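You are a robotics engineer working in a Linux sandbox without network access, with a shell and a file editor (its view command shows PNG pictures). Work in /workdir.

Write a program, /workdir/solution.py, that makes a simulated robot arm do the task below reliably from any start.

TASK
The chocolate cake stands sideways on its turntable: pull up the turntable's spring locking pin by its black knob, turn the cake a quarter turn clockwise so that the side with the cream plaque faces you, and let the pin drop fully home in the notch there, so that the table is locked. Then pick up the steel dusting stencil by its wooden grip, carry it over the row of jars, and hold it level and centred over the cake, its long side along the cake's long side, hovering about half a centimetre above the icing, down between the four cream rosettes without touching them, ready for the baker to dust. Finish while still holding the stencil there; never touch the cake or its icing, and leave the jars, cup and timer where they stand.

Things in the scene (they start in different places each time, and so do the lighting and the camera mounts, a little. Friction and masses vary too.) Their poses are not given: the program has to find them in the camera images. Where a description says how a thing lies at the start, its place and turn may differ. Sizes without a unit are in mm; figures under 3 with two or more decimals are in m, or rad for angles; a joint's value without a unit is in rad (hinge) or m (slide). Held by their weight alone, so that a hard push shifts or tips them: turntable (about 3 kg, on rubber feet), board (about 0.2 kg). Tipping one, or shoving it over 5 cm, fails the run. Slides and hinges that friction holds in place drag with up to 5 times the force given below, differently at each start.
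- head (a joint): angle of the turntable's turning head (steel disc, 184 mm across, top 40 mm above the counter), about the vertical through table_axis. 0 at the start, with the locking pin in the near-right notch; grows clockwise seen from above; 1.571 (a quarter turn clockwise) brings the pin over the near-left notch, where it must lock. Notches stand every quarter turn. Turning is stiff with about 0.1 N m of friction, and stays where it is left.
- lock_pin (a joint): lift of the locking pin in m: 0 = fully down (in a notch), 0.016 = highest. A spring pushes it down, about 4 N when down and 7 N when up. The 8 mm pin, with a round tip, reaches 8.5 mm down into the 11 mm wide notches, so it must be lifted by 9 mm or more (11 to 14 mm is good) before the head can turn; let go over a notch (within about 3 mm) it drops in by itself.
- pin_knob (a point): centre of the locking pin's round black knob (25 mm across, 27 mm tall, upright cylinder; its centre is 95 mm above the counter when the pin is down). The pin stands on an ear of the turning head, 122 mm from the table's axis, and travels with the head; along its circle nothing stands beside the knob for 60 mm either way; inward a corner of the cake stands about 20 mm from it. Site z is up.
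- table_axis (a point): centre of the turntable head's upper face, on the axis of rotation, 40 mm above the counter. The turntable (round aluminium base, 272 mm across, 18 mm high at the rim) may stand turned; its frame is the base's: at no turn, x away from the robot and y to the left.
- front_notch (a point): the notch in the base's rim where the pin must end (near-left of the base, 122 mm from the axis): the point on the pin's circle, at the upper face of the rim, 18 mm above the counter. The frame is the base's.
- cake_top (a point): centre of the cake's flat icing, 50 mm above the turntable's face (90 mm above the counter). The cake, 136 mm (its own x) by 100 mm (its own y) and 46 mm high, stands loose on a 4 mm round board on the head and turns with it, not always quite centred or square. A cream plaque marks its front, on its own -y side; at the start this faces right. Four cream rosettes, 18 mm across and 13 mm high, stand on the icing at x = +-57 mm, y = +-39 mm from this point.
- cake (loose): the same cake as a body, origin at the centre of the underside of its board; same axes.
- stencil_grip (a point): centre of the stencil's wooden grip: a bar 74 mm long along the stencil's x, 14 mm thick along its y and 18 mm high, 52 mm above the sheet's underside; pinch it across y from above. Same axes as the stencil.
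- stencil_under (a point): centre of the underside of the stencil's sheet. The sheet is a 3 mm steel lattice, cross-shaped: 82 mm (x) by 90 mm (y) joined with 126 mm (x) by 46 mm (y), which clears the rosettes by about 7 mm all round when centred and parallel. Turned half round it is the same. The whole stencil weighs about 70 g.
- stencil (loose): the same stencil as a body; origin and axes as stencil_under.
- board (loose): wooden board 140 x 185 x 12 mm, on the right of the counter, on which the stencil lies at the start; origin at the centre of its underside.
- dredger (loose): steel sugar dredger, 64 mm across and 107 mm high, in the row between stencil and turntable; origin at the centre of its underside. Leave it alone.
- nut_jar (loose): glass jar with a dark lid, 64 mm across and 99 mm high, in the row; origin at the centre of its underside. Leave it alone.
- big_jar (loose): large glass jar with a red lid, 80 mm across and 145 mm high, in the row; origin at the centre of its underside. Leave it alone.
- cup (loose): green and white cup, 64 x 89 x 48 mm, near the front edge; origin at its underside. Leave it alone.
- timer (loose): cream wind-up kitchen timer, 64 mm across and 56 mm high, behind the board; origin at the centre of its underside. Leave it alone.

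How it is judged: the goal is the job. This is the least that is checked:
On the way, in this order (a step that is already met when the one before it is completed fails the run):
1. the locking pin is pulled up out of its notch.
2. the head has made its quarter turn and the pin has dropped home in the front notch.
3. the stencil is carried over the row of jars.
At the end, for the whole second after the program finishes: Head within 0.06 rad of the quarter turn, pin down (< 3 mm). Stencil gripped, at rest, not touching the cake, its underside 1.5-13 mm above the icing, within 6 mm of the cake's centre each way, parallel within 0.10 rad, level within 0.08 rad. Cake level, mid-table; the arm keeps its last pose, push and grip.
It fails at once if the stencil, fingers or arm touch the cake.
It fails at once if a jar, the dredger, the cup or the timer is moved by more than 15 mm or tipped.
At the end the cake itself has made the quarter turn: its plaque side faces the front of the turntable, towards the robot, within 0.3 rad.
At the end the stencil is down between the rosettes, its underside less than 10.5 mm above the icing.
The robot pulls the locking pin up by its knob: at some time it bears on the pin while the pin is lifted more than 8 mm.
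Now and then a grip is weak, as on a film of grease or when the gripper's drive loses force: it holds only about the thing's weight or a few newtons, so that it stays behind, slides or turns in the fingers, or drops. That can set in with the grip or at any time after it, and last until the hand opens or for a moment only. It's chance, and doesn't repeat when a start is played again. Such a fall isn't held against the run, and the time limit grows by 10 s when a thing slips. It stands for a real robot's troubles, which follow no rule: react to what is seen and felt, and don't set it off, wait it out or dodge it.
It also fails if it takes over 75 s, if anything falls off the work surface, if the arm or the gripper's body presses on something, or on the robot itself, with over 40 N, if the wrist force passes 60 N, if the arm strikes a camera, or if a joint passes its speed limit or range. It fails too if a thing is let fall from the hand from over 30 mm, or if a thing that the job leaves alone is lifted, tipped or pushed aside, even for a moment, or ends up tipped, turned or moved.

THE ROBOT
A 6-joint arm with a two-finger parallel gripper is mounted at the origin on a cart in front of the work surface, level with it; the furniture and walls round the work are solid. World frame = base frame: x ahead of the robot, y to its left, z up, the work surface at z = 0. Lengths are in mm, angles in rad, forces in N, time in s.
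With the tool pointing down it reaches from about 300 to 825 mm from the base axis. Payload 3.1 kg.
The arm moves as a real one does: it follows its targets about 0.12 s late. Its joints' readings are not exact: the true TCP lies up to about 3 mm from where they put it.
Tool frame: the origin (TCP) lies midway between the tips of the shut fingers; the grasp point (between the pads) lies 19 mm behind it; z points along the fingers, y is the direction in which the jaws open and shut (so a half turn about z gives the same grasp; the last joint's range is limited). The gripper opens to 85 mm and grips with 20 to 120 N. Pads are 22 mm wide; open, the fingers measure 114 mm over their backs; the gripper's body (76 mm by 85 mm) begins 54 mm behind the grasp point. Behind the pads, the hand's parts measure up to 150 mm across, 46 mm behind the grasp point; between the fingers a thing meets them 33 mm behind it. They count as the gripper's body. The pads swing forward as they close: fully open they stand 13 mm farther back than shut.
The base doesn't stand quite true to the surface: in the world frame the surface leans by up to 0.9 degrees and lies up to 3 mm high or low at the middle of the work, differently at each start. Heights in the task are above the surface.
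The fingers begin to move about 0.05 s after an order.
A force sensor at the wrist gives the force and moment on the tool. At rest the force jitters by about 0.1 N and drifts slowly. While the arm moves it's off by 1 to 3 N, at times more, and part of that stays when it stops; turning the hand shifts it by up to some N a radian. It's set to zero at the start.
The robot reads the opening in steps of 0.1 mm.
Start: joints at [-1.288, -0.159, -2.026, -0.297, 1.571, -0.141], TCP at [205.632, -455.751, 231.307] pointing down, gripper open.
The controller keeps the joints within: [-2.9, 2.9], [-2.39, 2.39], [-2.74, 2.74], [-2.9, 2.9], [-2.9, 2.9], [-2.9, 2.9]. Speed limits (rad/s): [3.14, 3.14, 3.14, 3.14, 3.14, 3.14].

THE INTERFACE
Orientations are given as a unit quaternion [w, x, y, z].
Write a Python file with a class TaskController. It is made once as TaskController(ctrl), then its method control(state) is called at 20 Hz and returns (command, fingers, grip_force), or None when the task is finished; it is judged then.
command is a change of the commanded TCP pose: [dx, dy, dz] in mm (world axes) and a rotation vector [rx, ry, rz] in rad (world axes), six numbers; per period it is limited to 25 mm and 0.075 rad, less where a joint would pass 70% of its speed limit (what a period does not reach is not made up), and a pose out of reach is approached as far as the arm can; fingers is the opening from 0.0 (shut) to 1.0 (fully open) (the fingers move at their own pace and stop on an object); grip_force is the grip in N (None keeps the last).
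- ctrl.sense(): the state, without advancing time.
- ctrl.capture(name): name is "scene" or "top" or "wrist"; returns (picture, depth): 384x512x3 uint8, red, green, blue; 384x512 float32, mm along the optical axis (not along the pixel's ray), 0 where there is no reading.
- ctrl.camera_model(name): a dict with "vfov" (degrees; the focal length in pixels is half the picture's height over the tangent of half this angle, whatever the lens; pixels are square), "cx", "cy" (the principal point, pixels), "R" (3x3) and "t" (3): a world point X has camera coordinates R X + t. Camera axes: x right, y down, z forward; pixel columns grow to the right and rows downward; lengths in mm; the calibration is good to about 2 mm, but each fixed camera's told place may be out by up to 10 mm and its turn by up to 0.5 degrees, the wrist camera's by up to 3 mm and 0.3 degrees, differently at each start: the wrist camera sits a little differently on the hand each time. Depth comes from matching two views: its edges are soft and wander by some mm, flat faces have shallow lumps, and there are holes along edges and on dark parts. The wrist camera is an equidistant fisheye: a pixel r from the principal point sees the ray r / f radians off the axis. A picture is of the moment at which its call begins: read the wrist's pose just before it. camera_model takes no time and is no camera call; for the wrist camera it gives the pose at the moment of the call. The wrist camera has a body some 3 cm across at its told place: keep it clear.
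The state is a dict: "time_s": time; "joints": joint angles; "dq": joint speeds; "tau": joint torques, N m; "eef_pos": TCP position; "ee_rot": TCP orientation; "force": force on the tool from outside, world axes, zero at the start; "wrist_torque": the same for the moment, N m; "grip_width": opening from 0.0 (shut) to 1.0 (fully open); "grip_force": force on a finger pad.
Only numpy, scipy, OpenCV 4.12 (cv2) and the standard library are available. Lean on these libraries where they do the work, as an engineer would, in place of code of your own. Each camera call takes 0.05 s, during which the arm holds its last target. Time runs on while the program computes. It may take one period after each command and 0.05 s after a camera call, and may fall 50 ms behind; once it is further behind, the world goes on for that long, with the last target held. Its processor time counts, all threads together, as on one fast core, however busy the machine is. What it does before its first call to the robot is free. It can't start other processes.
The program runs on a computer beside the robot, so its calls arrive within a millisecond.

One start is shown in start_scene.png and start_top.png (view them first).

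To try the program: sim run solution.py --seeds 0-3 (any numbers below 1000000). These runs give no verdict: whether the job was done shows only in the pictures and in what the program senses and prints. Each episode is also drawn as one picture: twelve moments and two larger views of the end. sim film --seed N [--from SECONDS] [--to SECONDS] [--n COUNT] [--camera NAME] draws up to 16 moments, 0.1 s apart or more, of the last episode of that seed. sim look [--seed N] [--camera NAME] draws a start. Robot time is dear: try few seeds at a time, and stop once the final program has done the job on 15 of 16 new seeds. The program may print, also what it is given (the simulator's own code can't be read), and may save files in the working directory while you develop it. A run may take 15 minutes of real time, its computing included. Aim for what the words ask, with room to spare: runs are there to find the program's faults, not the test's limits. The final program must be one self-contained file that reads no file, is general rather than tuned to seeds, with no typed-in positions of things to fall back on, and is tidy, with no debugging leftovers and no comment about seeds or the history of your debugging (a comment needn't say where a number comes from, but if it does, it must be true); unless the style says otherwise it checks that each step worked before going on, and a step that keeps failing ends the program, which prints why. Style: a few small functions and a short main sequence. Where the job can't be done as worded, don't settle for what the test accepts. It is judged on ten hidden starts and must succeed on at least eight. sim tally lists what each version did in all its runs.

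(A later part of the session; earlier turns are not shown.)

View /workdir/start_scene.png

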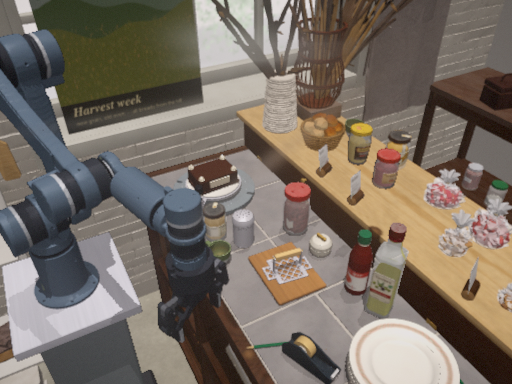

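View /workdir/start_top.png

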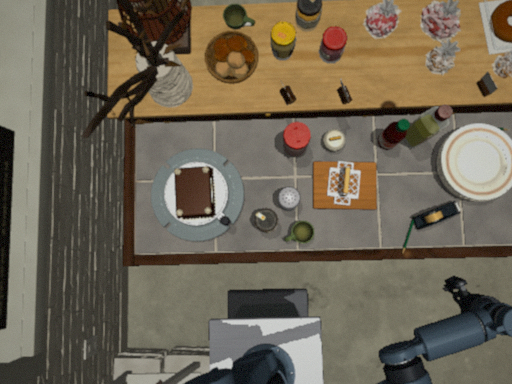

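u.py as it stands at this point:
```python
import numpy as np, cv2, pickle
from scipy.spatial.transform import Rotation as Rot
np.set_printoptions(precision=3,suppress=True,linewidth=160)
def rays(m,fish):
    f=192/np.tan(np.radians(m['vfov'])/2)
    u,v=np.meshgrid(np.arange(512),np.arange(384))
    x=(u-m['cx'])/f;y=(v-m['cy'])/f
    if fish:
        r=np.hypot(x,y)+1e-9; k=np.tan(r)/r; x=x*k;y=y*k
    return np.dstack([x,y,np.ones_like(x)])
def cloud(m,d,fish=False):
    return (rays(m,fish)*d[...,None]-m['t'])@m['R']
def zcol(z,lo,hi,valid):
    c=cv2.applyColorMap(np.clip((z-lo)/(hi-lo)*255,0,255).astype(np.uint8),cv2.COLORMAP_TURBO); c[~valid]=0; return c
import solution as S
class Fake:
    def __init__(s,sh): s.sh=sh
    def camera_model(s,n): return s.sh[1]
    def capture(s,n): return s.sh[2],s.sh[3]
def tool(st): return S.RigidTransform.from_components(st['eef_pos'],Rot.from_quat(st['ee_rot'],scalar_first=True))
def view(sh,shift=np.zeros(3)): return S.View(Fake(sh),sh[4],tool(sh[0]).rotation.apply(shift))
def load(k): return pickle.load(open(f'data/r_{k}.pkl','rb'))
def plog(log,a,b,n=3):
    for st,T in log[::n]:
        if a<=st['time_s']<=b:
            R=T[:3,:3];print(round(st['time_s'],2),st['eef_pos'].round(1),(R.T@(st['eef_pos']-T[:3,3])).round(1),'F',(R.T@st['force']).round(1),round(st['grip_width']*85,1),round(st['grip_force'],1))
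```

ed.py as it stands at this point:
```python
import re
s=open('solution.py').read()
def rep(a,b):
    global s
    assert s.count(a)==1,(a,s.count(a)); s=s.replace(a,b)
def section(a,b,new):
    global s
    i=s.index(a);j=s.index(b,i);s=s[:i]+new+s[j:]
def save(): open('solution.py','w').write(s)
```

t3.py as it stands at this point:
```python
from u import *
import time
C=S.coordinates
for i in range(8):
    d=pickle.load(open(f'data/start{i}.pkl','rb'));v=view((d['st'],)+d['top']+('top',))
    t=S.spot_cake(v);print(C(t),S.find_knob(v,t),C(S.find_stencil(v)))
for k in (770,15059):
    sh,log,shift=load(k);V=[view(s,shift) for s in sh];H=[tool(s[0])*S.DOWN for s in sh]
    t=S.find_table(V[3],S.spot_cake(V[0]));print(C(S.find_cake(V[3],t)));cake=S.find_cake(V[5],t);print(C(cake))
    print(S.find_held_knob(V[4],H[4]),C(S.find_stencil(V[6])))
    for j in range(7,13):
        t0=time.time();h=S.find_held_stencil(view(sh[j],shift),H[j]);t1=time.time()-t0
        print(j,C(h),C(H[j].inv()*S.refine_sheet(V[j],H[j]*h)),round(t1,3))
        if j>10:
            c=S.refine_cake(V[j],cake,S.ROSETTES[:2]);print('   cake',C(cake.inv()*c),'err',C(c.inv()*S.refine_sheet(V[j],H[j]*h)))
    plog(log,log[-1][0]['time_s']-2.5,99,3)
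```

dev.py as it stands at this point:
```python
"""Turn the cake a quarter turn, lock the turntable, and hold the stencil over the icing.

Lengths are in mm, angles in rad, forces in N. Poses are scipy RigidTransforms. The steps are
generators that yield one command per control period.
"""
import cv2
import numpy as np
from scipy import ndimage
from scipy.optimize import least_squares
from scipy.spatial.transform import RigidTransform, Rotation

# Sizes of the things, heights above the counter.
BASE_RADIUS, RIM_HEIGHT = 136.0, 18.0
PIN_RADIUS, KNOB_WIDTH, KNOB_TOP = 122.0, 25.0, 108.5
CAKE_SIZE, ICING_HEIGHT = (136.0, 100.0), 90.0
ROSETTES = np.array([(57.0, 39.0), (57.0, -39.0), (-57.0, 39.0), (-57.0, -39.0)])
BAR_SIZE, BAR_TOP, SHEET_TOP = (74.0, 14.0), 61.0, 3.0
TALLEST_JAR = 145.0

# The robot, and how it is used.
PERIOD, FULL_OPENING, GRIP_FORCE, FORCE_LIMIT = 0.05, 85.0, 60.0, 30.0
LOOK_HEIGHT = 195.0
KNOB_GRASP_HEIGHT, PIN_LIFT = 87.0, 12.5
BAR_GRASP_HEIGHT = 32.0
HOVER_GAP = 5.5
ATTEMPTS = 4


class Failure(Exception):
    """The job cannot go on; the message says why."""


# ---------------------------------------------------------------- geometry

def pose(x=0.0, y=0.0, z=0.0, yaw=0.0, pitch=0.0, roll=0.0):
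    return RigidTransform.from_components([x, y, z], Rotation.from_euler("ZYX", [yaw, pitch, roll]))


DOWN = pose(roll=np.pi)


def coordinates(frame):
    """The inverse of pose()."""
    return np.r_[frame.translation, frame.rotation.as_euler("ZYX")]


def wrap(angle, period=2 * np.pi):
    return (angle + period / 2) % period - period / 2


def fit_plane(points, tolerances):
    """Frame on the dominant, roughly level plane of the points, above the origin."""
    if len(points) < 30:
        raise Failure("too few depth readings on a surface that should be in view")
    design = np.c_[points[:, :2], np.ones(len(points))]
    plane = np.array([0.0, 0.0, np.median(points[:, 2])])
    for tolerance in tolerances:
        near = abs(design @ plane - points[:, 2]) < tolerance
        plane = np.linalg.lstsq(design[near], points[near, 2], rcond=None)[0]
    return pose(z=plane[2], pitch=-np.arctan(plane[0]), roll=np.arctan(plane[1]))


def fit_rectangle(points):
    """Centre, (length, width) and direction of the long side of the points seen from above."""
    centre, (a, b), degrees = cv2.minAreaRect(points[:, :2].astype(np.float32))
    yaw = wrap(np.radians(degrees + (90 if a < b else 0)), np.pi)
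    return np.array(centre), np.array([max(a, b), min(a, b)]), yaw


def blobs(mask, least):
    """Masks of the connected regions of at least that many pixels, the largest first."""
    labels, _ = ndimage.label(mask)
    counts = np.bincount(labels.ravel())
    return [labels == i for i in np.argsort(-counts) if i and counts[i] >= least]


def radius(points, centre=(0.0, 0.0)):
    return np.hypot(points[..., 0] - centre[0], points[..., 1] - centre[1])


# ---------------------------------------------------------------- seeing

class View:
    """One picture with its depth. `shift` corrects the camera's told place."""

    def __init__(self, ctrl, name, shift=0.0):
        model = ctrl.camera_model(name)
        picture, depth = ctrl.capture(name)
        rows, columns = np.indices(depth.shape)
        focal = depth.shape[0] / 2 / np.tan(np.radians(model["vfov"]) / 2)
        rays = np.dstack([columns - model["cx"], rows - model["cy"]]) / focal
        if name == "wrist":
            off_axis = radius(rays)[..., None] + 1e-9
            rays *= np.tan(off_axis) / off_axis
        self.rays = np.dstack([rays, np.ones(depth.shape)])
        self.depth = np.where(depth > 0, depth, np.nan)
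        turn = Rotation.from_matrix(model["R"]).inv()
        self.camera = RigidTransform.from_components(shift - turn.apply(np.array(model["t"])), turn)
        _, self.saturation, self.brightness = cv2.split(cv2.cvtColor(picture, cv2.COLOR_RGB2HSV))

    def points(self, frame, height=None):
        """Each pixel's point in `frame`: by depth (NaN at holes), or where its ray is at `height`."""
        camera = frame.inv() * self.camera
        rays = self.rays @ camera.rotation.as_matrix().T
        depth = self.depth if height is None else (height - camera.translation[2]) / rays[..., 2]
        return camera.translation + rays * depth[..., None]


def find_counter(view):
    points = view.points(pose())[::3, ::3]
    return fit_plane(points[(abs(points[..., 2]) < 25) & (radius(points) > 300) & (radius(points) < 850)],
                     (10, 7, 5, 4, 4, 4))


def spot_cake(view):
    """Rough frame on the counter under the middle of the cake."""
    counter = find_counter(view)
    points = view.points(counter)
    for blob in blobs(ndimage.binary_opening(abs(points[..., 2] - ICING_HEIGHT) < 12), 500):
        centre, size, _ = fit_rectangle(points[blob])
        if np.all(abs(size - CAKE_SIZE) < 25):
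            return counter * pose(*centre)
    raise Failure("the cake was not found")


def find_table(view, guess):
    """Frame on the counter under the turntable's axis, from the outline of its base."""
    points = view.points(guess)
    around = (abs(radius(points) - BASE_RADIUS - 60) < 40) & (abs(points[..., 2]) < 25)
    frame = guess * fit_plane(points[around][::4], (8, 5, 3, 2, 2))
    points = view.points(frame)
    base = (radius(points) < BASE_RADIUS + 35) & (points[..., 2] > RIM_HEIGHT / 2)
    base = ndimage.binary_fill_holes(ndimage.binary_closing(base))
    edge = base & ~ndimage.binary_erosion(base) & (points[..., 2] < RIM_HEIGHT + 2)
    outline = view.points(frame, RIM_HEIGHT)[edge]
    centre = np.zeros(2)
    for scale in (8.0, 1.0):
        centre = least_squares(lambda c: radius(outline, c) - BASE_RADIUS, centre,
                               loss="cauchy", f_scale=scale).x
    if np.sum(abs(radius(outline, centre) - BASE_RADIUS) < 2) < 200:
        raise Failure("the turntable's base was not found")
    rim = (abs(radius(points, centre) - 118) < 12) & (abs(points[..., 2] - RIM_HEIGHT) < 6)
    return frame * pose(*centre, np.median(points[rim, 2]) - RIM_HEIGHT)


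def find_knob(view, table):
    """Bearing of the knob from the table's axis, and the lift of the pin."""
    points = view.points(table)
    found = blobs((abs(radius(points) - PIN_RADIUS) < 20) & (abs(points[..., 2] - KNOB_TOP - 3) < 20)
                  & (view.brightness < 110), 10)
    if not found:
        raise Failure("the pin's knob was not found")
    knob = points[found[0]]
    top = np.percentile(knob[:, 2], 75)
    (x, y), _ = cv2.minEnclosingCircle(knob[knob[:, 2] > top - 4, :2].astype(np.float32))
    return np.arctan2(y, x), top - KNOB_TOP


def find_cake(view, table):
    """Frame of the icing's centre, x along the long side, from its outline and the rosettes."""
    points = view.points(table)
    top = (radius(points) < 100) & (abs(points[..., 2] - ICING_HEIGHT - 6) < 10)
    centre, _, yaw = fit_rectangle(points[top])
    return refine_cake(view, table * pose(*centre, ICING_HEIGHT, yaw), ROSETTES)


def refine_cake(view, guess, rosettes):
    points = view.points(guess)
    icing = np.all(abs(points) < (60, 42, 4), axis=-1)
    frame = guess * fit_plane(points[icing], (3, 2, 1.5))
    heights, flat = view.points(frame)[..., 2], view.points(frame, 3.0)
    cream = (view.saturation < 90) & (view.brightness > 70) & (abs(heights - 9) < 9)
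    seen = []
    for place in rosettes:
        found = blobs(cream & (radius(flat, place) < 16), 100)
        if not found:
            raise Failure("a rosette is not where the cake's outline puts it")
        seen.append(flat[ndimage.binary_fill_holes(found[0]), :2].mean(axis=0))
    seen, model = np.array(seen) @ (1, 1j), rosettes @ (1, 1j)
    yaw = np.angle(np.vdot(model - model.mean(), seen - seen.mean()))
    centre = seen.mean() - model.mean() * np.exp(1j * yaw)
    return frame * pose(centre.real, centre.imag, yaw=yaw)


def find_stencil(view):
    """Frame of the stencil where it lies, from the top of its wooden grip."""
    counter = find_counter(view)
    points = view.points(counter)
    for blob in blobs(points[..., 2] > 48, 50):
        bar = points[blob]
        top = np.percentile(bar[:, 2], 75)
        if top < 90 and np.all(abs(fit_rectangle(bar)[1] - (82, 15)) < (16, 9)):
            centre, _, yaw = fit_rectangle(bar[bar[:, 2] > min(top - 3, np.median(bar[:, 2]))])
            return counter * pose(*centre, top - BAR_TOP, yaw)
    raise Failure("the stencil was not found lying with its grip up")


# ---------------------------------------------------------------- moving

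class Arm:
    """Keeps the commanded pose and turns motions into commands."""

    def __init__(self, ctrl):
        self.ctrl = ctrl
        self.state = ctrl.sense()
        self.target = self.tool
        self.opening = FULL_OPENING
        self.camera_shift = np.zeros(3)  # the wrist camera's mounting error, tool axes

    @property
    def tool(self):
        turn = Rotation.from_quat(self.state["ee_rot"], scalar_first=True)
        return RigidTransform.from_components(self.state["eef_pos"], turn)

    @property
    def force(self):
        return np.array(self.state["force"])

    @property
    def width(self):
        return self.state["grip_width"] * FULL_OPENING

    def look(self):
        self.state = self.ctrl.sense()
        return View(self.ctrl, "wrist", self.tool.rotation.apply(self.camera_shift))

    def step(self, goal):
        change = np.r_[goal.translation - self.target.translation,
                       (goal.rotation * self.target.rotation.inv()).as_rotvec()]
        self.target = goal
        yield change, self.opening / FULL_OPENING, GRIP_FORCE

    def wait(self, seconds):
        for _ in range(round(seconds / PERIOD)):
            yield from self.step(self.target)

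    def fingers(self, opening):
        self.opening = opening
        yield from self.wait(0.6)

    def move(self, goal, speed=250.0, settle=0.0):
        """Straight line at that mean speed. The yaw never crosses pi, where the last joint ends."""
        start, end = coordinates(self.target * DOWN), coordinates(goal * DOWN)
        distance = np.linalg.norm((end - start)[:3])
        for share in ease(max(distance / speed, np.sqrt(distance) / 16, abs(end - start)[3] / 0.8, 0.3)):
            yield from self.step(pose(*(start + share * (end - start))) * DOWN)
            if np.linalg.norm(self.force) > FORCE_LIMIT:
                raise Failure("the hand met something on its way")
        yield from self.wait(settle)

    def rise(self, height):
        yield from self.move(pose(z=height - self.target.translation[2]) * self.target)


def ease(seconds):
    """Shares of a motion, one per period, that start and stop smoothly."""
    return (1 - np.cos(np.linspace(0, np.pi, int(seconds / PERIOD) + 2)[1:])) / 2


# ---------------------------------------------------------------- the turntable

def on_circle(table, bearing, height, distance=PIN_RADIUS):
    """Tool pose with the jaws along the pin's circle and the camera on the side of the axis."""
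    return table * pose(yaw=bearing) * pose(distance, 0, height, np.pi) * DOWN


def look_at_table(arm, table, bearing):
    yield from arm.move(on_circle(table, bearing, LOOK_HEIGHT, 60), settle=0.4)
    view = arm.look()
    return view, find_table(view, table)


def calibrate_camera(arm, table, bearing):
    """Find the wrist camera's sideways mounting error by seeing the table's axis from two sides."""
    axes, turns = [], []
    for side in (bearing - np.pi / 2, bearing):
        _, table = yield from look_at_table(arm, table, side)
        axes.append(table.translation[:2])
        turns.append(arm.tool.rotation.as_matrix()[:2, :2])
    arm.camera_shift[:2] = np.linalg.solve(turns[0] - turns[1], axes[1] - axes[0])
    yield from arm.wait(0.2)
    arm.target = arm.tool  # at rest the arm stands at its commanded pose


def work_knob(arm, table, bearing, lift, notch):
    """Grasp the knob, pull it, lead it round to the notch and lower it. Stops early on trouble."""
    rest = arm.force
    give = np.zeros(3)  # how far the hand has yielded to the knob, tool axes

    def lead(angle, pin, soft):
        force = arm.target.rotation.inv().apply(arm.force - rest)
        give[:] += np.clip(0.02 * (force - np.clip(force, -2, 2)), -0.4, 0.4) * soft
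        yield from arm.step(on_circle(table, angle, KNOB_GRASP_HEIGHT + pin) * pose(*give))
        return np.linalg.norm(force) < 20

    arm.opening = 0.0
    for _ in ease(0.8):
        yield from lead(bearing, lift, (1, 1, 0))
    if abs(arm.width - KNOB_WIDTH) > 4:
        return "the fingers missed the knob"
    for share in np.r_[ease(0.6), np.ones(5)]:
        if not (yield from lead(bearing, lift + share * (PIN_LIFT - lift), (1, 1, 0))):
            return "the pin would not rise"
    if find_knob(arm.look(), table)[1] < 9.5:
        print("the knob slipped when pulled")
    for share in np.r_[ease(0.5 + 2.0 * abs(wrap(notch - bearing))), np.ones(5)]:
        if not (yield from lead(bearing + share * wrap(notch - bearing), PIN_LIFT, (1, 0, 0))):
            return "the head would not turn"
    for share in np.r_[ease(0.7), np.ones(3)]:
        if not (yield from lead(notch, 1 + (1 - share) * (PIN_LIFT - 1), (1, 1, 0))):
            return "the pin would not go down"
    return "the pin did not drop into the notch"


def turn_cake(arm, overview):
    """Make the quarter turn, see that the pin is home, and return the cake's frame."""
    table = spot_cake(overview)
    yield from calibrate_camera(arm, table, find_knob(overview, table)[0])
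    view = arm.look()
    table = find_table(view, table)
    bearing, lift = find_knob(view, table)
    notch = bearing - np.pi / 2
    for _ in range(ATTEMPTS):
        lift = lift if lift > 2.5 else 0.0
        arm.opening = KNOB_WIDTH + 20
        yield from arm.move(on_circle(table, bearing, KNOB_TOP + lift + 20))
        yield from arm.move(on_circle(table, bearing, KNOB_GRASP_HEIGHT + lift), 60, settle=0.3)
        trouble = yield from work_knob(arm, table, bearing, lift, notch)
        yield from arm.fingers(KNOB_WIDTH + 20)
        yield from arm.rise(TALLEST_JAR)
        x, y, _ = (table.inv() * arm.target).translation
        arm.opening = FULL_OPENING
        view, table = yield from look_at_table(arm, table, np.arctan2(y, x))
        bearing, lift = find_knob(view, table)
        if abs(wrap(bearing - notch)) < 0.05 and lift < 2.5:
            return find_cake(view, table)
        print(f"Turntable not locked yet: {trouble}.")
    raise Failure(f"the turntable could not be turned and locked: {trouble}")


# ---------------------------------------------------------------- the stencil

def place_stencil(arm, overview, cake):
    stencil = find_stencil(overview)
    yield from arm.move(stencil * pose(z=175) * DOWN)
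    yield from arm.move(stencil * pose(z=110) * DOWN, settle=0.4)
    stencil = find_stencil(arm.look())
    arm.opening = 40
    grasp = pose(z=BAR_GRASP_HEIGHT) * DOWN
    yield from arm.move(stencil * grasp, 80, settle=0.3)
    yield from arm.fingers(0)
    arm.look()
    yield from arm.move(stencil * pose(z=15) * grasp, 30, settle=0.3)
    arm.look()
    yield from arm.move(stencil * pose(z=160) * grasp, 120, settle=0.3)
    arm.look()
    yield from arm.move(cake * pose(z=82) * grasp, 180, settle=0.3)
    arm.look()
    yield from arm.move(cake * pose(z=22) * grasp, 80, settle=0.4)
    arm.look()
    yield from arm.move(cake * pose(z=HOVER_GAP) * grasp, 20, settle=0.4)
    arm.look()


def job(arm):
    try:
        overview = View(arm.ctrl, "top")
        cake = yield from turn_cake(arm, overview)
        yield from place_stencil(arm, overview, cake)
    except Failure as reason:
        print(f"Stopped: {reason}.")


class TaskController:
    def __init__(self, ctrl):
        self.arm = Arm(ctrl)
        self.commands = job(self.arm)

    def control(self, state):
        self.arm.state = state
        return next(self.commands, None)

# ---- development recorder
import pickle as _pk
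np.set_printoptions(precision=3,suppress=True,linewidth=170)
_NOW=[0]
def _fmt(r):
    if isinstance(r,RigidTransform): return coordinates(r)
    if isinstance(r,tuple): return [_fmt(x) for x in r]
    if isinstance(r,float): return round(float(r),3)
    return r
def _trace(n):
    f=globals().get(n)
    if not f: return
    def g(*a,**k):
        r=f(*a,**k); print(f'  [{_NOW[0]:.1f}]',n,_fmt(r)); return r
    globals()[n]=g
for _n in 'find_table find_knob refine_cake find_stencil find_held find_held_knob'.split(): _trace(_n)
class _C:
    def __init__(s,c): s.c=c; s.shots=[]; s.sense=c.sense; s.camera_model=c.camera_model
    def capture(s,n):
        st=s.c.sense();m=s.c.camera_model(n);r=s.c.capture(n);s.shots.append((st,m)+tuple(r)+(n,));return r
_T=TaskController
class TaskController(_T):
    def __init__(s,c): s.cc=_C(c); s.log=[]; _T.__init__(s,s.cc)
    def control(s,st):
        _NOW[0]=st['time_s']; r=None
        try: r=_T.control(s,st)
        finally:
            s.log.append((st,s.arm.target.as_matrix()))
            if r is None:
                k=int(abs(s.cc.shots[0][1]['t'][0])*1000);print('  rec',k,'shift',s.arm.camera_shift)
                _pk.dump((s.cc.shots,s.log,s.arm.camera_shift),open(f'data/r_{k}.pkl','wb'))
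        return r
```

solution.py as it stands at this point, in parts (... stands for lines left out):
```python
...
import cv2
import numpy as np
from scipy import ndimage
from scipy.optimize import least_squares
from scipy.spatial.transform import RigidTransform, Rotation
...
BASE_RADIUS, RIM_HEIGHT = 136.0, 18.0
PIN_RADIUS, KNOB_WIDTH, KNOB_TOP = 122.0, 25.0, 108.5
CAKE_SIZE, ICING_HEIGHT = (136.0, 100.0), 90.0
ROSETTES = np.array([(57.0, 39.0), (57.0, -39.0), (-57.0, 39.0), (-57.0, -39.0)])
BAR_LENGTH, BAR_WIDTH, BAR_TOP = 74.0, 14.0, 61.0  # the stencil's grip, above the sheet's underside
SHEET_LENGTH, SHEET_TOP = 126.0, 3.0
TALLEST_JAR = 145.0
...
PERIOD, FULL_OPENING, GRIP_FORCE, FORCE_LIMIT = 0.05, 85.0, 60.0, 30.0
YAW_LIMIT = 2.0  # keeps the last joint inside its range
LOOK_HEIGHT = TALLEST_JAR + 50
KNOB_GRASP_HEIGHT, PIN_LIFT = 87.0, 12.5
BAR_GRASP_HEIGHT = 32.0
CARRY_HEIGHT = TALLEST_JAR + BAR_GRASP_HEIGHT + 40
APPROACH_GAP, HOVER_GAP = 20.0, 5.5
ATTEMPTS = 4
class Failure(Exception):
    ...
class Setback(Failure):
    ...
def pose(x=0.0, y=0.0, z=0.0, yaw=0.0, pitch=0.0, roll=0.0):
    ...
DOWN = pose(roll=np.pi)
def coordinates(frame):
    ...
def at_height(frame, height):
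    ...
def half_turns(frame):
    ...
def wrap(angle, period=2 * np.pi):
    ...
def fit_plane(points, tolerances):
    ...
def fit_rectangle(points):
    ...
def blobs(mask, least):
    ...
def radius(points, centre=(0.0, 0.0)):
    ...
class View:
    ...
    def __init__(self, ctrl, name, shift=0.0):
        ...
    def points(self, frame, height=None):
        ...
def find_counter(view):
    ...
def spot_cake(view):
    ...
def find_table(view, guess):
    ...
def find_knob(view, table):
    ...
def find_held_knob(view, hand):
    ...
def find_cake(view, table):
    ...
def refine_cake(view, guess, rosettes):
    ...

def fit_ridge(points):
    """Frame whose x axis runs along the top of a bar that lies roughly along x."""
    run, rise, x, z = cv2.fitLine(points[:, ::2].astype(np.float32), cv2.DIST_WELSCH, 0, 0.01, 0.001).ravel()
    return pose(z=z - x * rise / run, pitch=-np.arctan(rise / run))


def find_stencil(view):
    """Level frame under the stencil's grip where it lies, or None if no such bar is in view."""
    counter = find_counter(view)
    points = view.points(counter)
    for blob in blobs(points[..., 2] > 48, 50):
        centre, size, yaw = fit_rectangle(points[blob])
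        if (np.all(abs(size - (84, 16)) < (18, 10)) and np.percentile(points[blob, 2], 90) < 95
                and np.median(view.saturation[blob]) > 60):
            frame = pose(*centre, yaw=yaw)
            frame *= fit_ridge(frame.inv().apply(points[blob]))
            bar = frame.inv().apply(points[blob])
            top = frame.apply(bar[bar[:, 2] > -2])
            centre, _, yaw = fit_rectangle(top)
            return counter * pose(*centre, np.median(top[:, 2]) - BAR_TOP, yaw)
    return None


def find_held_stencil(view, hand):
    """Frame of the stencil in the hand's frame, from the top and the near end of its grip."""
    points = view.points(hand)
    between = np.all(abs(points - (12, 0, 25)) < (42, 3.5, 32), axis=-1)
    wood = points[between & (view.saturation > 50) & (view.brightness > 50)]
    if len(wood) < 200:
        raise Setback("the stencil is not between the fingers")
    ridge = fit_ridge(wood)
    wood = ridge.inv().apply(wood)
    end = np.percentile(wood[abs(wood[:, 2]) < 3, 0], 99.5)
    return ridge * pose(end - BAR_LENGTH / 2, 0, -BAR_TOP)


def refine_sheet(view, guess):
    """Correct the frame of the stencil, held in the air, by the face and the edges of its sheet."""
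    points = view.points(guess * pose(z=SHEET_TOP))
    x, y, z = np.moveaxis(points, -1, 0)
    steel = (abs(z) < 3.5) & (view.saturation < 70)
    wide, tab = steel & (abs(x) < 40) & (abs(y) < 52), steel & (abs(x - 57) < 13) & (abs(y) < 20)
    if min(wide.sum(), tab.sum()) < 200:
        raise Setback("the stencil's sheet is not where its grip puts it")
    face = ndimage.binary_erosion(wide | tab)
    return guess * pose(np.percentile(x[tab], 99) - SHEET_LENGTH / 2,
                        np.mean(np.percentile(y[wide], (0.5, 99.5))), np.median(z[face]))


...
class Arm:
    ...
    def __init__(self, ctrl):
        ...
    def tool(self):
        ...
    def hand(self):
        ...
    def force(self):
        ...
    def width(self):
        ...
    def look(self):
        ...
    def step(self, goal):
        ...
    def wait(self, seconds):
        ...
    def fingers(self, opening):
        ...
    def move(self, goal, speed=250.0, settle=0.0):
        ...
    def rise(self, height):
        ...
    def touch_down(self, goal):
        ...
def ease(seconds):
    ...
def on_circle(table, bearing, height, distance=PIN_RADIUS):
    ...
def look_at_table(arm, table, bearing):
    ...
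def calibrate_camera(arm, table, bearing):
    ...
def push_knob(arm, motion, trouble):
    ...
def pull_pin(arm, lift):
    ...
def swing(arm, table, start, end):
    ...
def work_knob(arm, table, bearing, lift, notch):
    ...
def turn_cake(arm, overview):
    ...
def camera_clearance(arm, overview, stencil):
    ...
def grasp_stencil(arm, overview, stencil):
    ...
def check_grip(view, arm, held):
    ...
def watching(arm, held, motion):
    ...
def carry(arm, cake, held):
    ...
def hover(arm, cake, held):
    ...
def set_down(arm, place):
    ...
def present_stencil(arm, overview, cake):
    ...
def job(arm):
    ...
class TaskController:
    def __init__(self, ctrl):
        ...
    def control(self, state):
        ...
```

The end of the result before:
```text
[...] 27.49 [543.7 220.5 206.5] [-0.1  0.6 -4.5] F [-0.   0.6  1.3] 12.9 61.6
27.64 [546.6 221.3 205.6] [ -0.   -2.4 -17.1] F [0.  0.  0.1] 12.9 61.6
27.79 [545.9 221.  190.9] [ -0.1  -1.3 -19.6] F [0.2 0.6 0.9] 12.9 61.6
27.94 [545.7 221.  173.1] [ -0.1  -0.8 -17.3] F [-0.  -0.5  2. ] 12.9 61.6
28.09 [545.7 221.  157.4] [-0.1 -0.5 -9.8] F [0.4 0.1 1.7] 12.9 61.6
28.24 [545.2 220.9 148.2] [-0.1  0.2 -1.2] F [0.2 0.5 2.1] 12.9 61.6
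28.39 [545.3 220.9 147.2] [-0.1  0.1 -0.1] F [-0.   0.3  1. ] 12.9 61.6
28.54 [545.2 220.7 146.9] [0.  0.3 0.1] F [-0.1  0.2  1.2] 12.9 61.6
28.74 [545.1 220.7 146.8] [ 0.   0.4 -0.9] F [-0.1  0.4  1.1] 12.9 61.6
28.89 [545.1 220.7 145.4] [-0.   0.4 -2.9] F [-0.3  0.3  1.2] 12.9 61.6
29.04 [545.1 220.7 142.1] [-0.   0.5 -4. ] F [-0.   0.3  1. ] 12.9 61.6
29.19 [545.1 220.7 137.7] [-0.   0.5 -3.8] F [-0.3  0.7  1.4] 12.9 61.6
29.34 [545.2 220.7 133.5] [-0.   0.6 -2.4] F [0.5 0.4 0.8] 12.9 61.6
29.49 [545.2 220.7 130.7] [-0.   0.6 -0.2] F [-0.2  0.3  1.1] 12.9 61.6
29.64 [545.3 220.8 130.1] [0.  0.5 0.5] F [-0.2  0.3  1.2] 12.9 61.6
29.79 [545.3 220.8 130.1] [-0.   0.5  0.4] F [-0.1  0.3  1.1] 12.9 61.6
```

```bash
cd /workdir; cat > t4.py <<'E'
from u import *
from scipy import ndimage as ni
C=S.coordinates
for k in (770,15059):
    sh,log,shift=load(k)
    for j in (7,8,9,11,12):
        v=view(sh[j],shift);P=v.points(tool(sh[j][0])*S.DOWN);x,y,z=np.moveaxis(P,-1,0)
        w=(abs(y)<3.5)&(abs(z-25)<32)&(v.saturation>50)&(v.brightness>50)
        print(np.array([np.median(z[w&(abs(x-a)<2)]) if (w&(abs(x-a)<2)).any() else np.nan for a in range(-28,46,4)]).round(1), np.percentile(v.saturation[w],[5,50]),np.percentile(v.brightness[w],[5,50]))
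        s=ni.binary_erosion((abs(z+29)<3.5)&(v.saturation<70)&(((abs(x)<40)&(abs(y)<52))|((abs(x)<70)&(abs(y)<20))))
        print('   sheet',s.sum(),C(S.fit_plane(P[s],(3,2,1.5))))
E
python3 t4.py
```

```text
[ nan 28.6 29.1 28.8 29.  28.6 28.7 28.6 28.5 28.7 28.6 28.6 28.7 28.6 28.7 28.6 26.7 21.2  nan] [ 88. 100.] [121. 182.]
   sheet 6610 [  0.      0.    -29.663   0.     -0.003  -0.001]
[ nan 29.1 28.9 28.9 28.9 28.8 28.7 28.7 28.6 28.7 28.6 28.7 28.6 28.5 28.7 28.5 26.5 21.3  nan] [ 87. 100.] [124. 183.]
   sheet 5087 [  0.      0.    -29.582   0.     -0.002  -0.002]
[ nan 28.8 28.9 29.  28.7 28.7 28.7 28.7 28.7 28.6 28.6 28.7 28.7 28.6 28.7 28.5 26.4 21.5  nan] [84. 96.] [130. 197.]
   sheet 3652 [  0.      0.    -29.434   0.     -0.     -0.002]
[ nan 29.3 28.9 29.1 28.8 28.8 28.6 28.7 28.5 28.6 28.6 28.7 28.5 28.5 28.6 28.6 26.3 21.1  nan] [93. 96.] [121. 195.]
   sheet 4657 [  0.      0.    -29.59    0.     -0.003  -0.001]
[ nan 29.1 29.  28.9 28.7 28.8 28.7 28.6 28.6 28.7 28.6 28.7 28.6 28.5 28.5 28.5 26.1 21.2  nan] [93. 96.] [117. 193.]
   sheet 5685 [  0.      0.    -29.683   0.     -0.003  -0.001]
[ nan  nan 34.5 31.5 29.7 29.1 29.1 29.  28.8 28.8 28.9 28.8 28.9 28.9 28.9 28.6 25.7 21.8  nan] [93. 99.] [104. 126.]
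   sheet 6771 [  0.      0.    -29.347   0.     -0.005  -0.001]
[ nan  nan  nan 31.  29.6 29.3 29.2 29.  29.  28.9 28.9 28.9 28.9 29.  28.9 28.6 25.9 22.2  nan] [93. 99.] [105. 126.]
   sheet 5341 [  0.      0.    -29.299  -0.     -0.005   0.001]
[ nan  nan  nan 31.2 29.4 29.2 29.2 29.  29.  28.8 29.  28.9 29.  28.8 29.  28.7 25.8 21.5  nan] [92. 97.] [112. 135.]
   sheet 3818 [  0.      0.    -29.167   0.     -0.004  -0.   ]
[ nan  nan  nan 30.  29.6 29.3 29.1 29.  28.9 28.9 28.9 28.9 28.9 28.9 29.  28.7 25.9 21.7  nan] [94. 99.] [103. 124.]
   sheet 4920 [  0.      0.    -29.242   0.     -0.005   0.001]
[ nan  nan  nan 30.8 29.4 29.1 29.2 29.  29.1 28.9 28.9 29.  28.9 28.9 28.9 28.6 25.7 22.1  nan] [ 94. 100.] [100. 121.]
   sheet 6077 [  0.      0.    -29.354   0.     -0.006   0.   ]
```

```bash
cd /workdir; cat > e2.py <<'E'
from ed import *
section('    run, rise, x, z = cv2','def find_stencil','''    side = near = points[:, ::2].astype(np.float32)
    for tolerance in (3, 1.5, 1, 1):
        run, rise, x, z = cv2.fitLine(near, cv2.DIST_L1, 0, 0.01, 0.001).ravel()
        distance = abs((side - (x, z)) @ (-rise, run))
        near = side[distance <= max(tolerance, np.median(distance))]
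    return pose(z=z - x * rise / run, pitch=-np.arctan(rise / run))


''')
rep("wood[abs(wood[:, 2]) < 3, 0], 99.5)","wood[abs(wood[:, 2]) < 6, 0], 99.5)")
rep('''    face = ndimage.binary_erosion(wide | tab)
    return guess * pose(np.percentile(x[tab], 99) - SHEET_LENGTH / 2,
                        np.mean(np.percentile(y[wide], (0.5, 99.5))), np.median(z[face]))
''','''    face = fit_plane(points[ndimage.binary_erosion(wide | tab)], (3, 2, 1.5))
    return guess * face * pose(np.percentile(x[tab], 99) - SHEET_LENGTH / 2,
                               np.mean(np.percentile(y[wide], (0.5, 99.5))))
''')
save()
E
python3 e2.py; python3 t3.py | grep -v ' F ' | cut -c1-200; sed -i "s/'find_table find_knob refine_cake find_stencil find_held find_held_knob'/'find_knob find_stencil find_held_knob'/" rec.txt; cat solution.py rec.txt > dev.py; sim run dev.py --seeds 4-7
```

```text
[520.628 203.306  10.376   0.      0.004   0.009] (np.float64(-2.1946383308846746), np.float64(104.98777543466849)) [ 536.22  -270.998   14.628   -0.515    0.008    0.006]
[524.79  225.795  -4.276   0.      0.012   0.004] (np.float64(-2.417454785356884), np.float64(108.42426422452763)) [ 448.335 -260.301    2.139    0.062    0.012    0.005]
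[545.983 183.927   5.363   0.     -0.005   0.013] (np.float64(-2.4647728565520945), np.float64(104.48188658588356)) [ 499.474 -229.648    9.04     0.163   -0.007    0.013]
[541.939 214.623  -1.003   0.     -0.012  -0.002] (np.float64(-2.090093159915944), np.float64(105.28546303405892)) [ 507.124 -285.909   10.117    0.133   -0.012   -0.004]
[542.319 145.917  -9.997   0.      0.014  -0.002] (np.float64(-2.910941351788713), np.float64(106.74755799825562)) [ 448.151 -245.597   -1.168    0.019    0.014   -0.002]
[550.606 151.101  -7.995   0.     -0.      0.013] (np.float64(-2.2415094864814273), np.float64(107.08180140114837)) [ 480.305 -340.476   -4.614   -1.511    0.013    0.001]
[558.707 220.096   5.46    0.      0.008  -0.002] (np.float64(-2.1761438514722626), np.float64(105.0366451733521)) [ 476.69  -279.582   16.078    0.215    0.008   -0.001]
[532.255 146.951  -0.907  -0.     -0.014   0.013] (np.float64(-2.8044505224082092), np.float64(109.04210342868782)) [ 485.827 -290.902    1.435   -0.182   -0.011    0.015]
[541.934 184.455  93.672  -0.231  -0.007   0.007]
[543.058 181.437  93.693   1.33   -0.008  -0.007]
19.860148136702563 [ 498.267 -229.271   10.3      0.156   -0.005    0.001]
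7 [  3.798   0.    -32.386   0.      0.001   0.   ] [ -0.252  -0.003 -32.67   -0.     -0.004  -0.   ] 0.046
8 [  3.393   0.    -32.308   0.      0.008   0.   ] [ -0.358  -0.298 -32.596   0.     -0.002  -0.002] 0.047
9 [  3.305   0.    -32.354   0.      0.003   0.   ] [ -0.766  -0.144 -32.448  -0.     -0.001  -0.002] 0.047
10 [  3.179   0.    -32.331   0.      0.008   0.   ] [ -0.768  -0.071 -32.515  -0.     -0.002  -0.001] 0.046
11 [  3.219   0.    -32.371   0.      0.005   0.   ] [ -0.623   0.026 -32.615   0.     -0.004  -0.001] 0.047
   cake [ 0.178  1.142 -0.339 -0.003  0.    -0.   ] err [-0.413 -1.105 21.931  0.004 -0.003  0.002]
12 [  3.146   0.    -32.372   0.      0.006   0.   ] [ -0.166   0.291 -32.706  -0.     -0.004  -0.001] 0.046
   cake [ 0.284  1.205 -0.29  -0.003  0.     0.   ] err [-0.378 -0.807  5.012  0.005 -0.003  0.002]
[545.308 226.89   92.788   0.305  -0.017  -0.004]
[546.566 221.072  93.069  -1.272  -0.004   0.017]
19.650727682801296 [ 513.054 -276.576   11.328    0.135   -0.014   -0.002]
7 [  2.485   0.    -32.064   0.      0.006   0.   ] [ -1.415  -1.283 -32.351   0.     -0.005  -0.001] 0.042
8 [  2.105   0.    -31.996   0.      0.009   0.   ] [ -1.59   -1.531 -32.303  -0.     -0.005   0.001] 0.041
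9 [  2.24    0.    -32.011   0.      0.004   0.   ] [ -2.074  -1.338 -32.176   0.     -0.004  -0.   ] 0.041
10 [  2.114   0.    -31.957   0.      0.007   0.   ] [ -2.081  -1.202 -32.185  -0.     -0.004  -0.001] 0.042
11 [  2.152   0.    -32.021   0.      0.007   0.   ] [ -2.058  -1.168 -32.253   0.     -0.005   0.001] 0.043
   cake [-0.047 -1.942 -0.407  0.001  0.     0.   ] err [-2.006  0.429 21.972 -0.002 -0.001  0.006]
12 [  2.202   0.    -32.005   0.      0.008   0.   ] [ -1.542  -1.198 -32.358  -0.     -0.006   0.   ] 0.042
   cake [-0.034 -1.68  -0.451 -0.002  0.    -0.   ] err [-1.56  -0.001  5.146  0.001 -0.002  0.005]
seed 4: stopped at 32.22 s: the program stopped with an error, or used up its computing time (32.22 s, 0.22 s of it while the program computed)
  peaks (forces smoothed over 0.04 s; joint_speed as a share of its limit): {'wrist_N': 14.45, 'joint_speed': 0.6}
  printed:
    Traceback (most recent call last):
      File "/workdir/dev.py", line 611, in control
        _pk.dump((s.cc.shots,s.log,s.arm.camera_shift),open(f'data/r_{k}.pkl','wb'))
        ~~~~~~~~^^^^^^^^^^^^^^^^^^^^^^^^^^^^^^^^^^^^^^^^^^^^^^^^^^^^^^^^^^^^^^^^^^^^
    OSError: [Errno 27] File too large
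      [0.0] find_knob [-2.911, 106.748]
      [6.1] find_knob [-2.863, 107.015]
      [8.7] find_held_knob 19.964
      [9.7] find_held_knob 19.878
      [10.2] find_held_knob 19.872
      [10.7] find_held_knob 19.82
      [18.1] find_knob [1.85, 106.886]
      [18.1] find_stencil [ 448.151 -245.597   -1.168    0.019    0.014   -0.002]
      [20.4] find_stencil [ 456.878 -247.315   15.516   -0.016    0.009   -0.008]
    Ready to dust: the stencil is 5.3 mm above the icing, 0.7 mm off centre.
      rec 7718 shift [-0.332  0.012  0.   ]
seed 5: stopped at 33.70 s: the program stopped with an error, or used up its computing time (33.7 s, 0.25 s of it while the program computed)
  peaks (forces smoothed over 0.04 s; joint_speed as a share of its limit): {'wrist_N': 14.89, 'joint_speed': 0.43}
  printed:
    Traceback (most recent call last):
      File "/workdir/dev.py", line 611, in control
        _pk.dump((s.cc.shots,s.log,s.arm.camera_shift),open(f'data/r_{k}.pkl','wb'))
        ~~~~~~~~^^^^^^^^^^^^^^^^^^^^^^^^^^^^^^^^^^^^^^^^^^^^^^^^^^^^^^^^^^^^^^^^^^^^
    OSError: [Errno 27] File too large
      [0.0] find_knob [-2.242, 107.082]
      [6.0] find_knob [-2.222, 107.243]
      [8.6] find_held_knob 20.125
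      [9.6] find_held_knob 19.888
      [10.1] find_held_knob 19.896
      [10.6] find_held_knob 19.925
      [11.1] find_held_knob 19.997
      [18.6] find_knob [2.482, 107.158]
      [18.6] find_stencil [ 480.305 -340.476   -4.614   -1.511    0.013    0.001]
      [21.1] find_stencil [ 484.602 -341.972    7.026   -1.521    0.007   -0.   ]
    Ready to dust: the stencil is 5.2 mm above the icing, 0.6 mm off centre.
      rec 9831 shift [-2.042 -0.839  0.   ]
seed 6: stopped at 33.94 s: the program stopped with an error, or used up its computing time (33.94 s, 0.34 s of it while the program computed)
  peaks (forces smoothed over 0.04 s; joint_speed as a share of its limit): {'wrist_N': 14.57, 'joint_speed': 0.43}
  printed:
    Traceback (most recent call last):
      File "/workdir/dev.py", line 611, in control
        _pk.dump((s.cc.shots,s.log,s.arm.camera_shift),open(f'data/r_{k}.pkl','wb'))
        ~~~~~~~~^^^^^^^^^^^^^^^^^^^^^^^^^^^^^^^^^^^^^^^^^^^^^^^^^^^^^^^^^^^^^^^^^^^^
    OSError: [Errno 27] File too large
      [0.0] find_knob [-2.176, 105.037]
      [6.3] find_knob [-2.131, 106.825]
      [8.9] find_held_knob 19.502
      [9.9] find_held_knob 19.296
      [10.4] find_held_knob 19.253
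      [10.9] find_held_knob 19.334
      [11.4] find_held_knob 19.3
      [18.9] find_knob [2.563, 106.785]
      [18.9] find_stencil [ 476.69  -279.582   16.078    0.215    0.008   -0.001]
      [21.5] find_stencil [ 477.341 -274.569   18.44     0.198    0.012   -0.   ]
    Ready to dust: the stencil is 5.3 mm above the icing, 0.6 mm off centre.
      rec 41988 shift [ 0.372 -0.423  0.   ]
seed 7: stopped at 33.10 s: the program stopped with an error, or used up its computing time (33.1 s, 0.25 s of it while the program computed)
  peaks (forces smoothed over 0.04 s; joint_speed as a share of its limit): {'wrist_N': 13.28, 'joint_speed': 0.51}
  printed:
    Traceback (most recent call last):
      File "/workdir/dev.py", line 611, in control
        _pk.dump((s.cc.shots,s.log,s.arm.camera_shift),open(f'data/r_{k}.pkl','wb'))
        ~~~~~~~~^^^^^^^^^^^^^^^^^^^^^^^^^^^^^^^^^^^^^^^^^^^^^^^^^^^^^^^^^^^^^^^^^^^^
    OSError: [Errno 27] File too large
      [0.0] find_knob [-2.804, 109.042]
      [6.0] find_knob [-2.819, 106.748]
      [8.7] find_held_knob 19.186
      [9.7] find_held_knob 18.973
      [10.2] find_held_knob 19.046
      [10.7] find_held_knob 19.043
      [11.2] find_held_knob 19.023
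      [18.7] find_knob [1.884, 106.759]
      [18.7] find_stencil [ 485.827 -290.902    1.435   -0.182   -0.011    0.015]
      [21.1] find_stencil [ 484.501 -290.778   13.128   -0.214   -0.003    0.006]
    Ready to dust: the stencil is 5.3 mm above the icing, 0.3 mm off centre.
      rec 35853 shift [0.311 0.816 0.   ]
seed 4 drawn, picture: /workdir/pics/film_15_4.png
seed 5 drawn, picture: /workdir/pics/film_15_5.png
seed 6 drawn, picture: /workdir/pics/film_15_6.png
seed 7 drawn, picture: /workdir/pics/film_15_7.png
4 run
```

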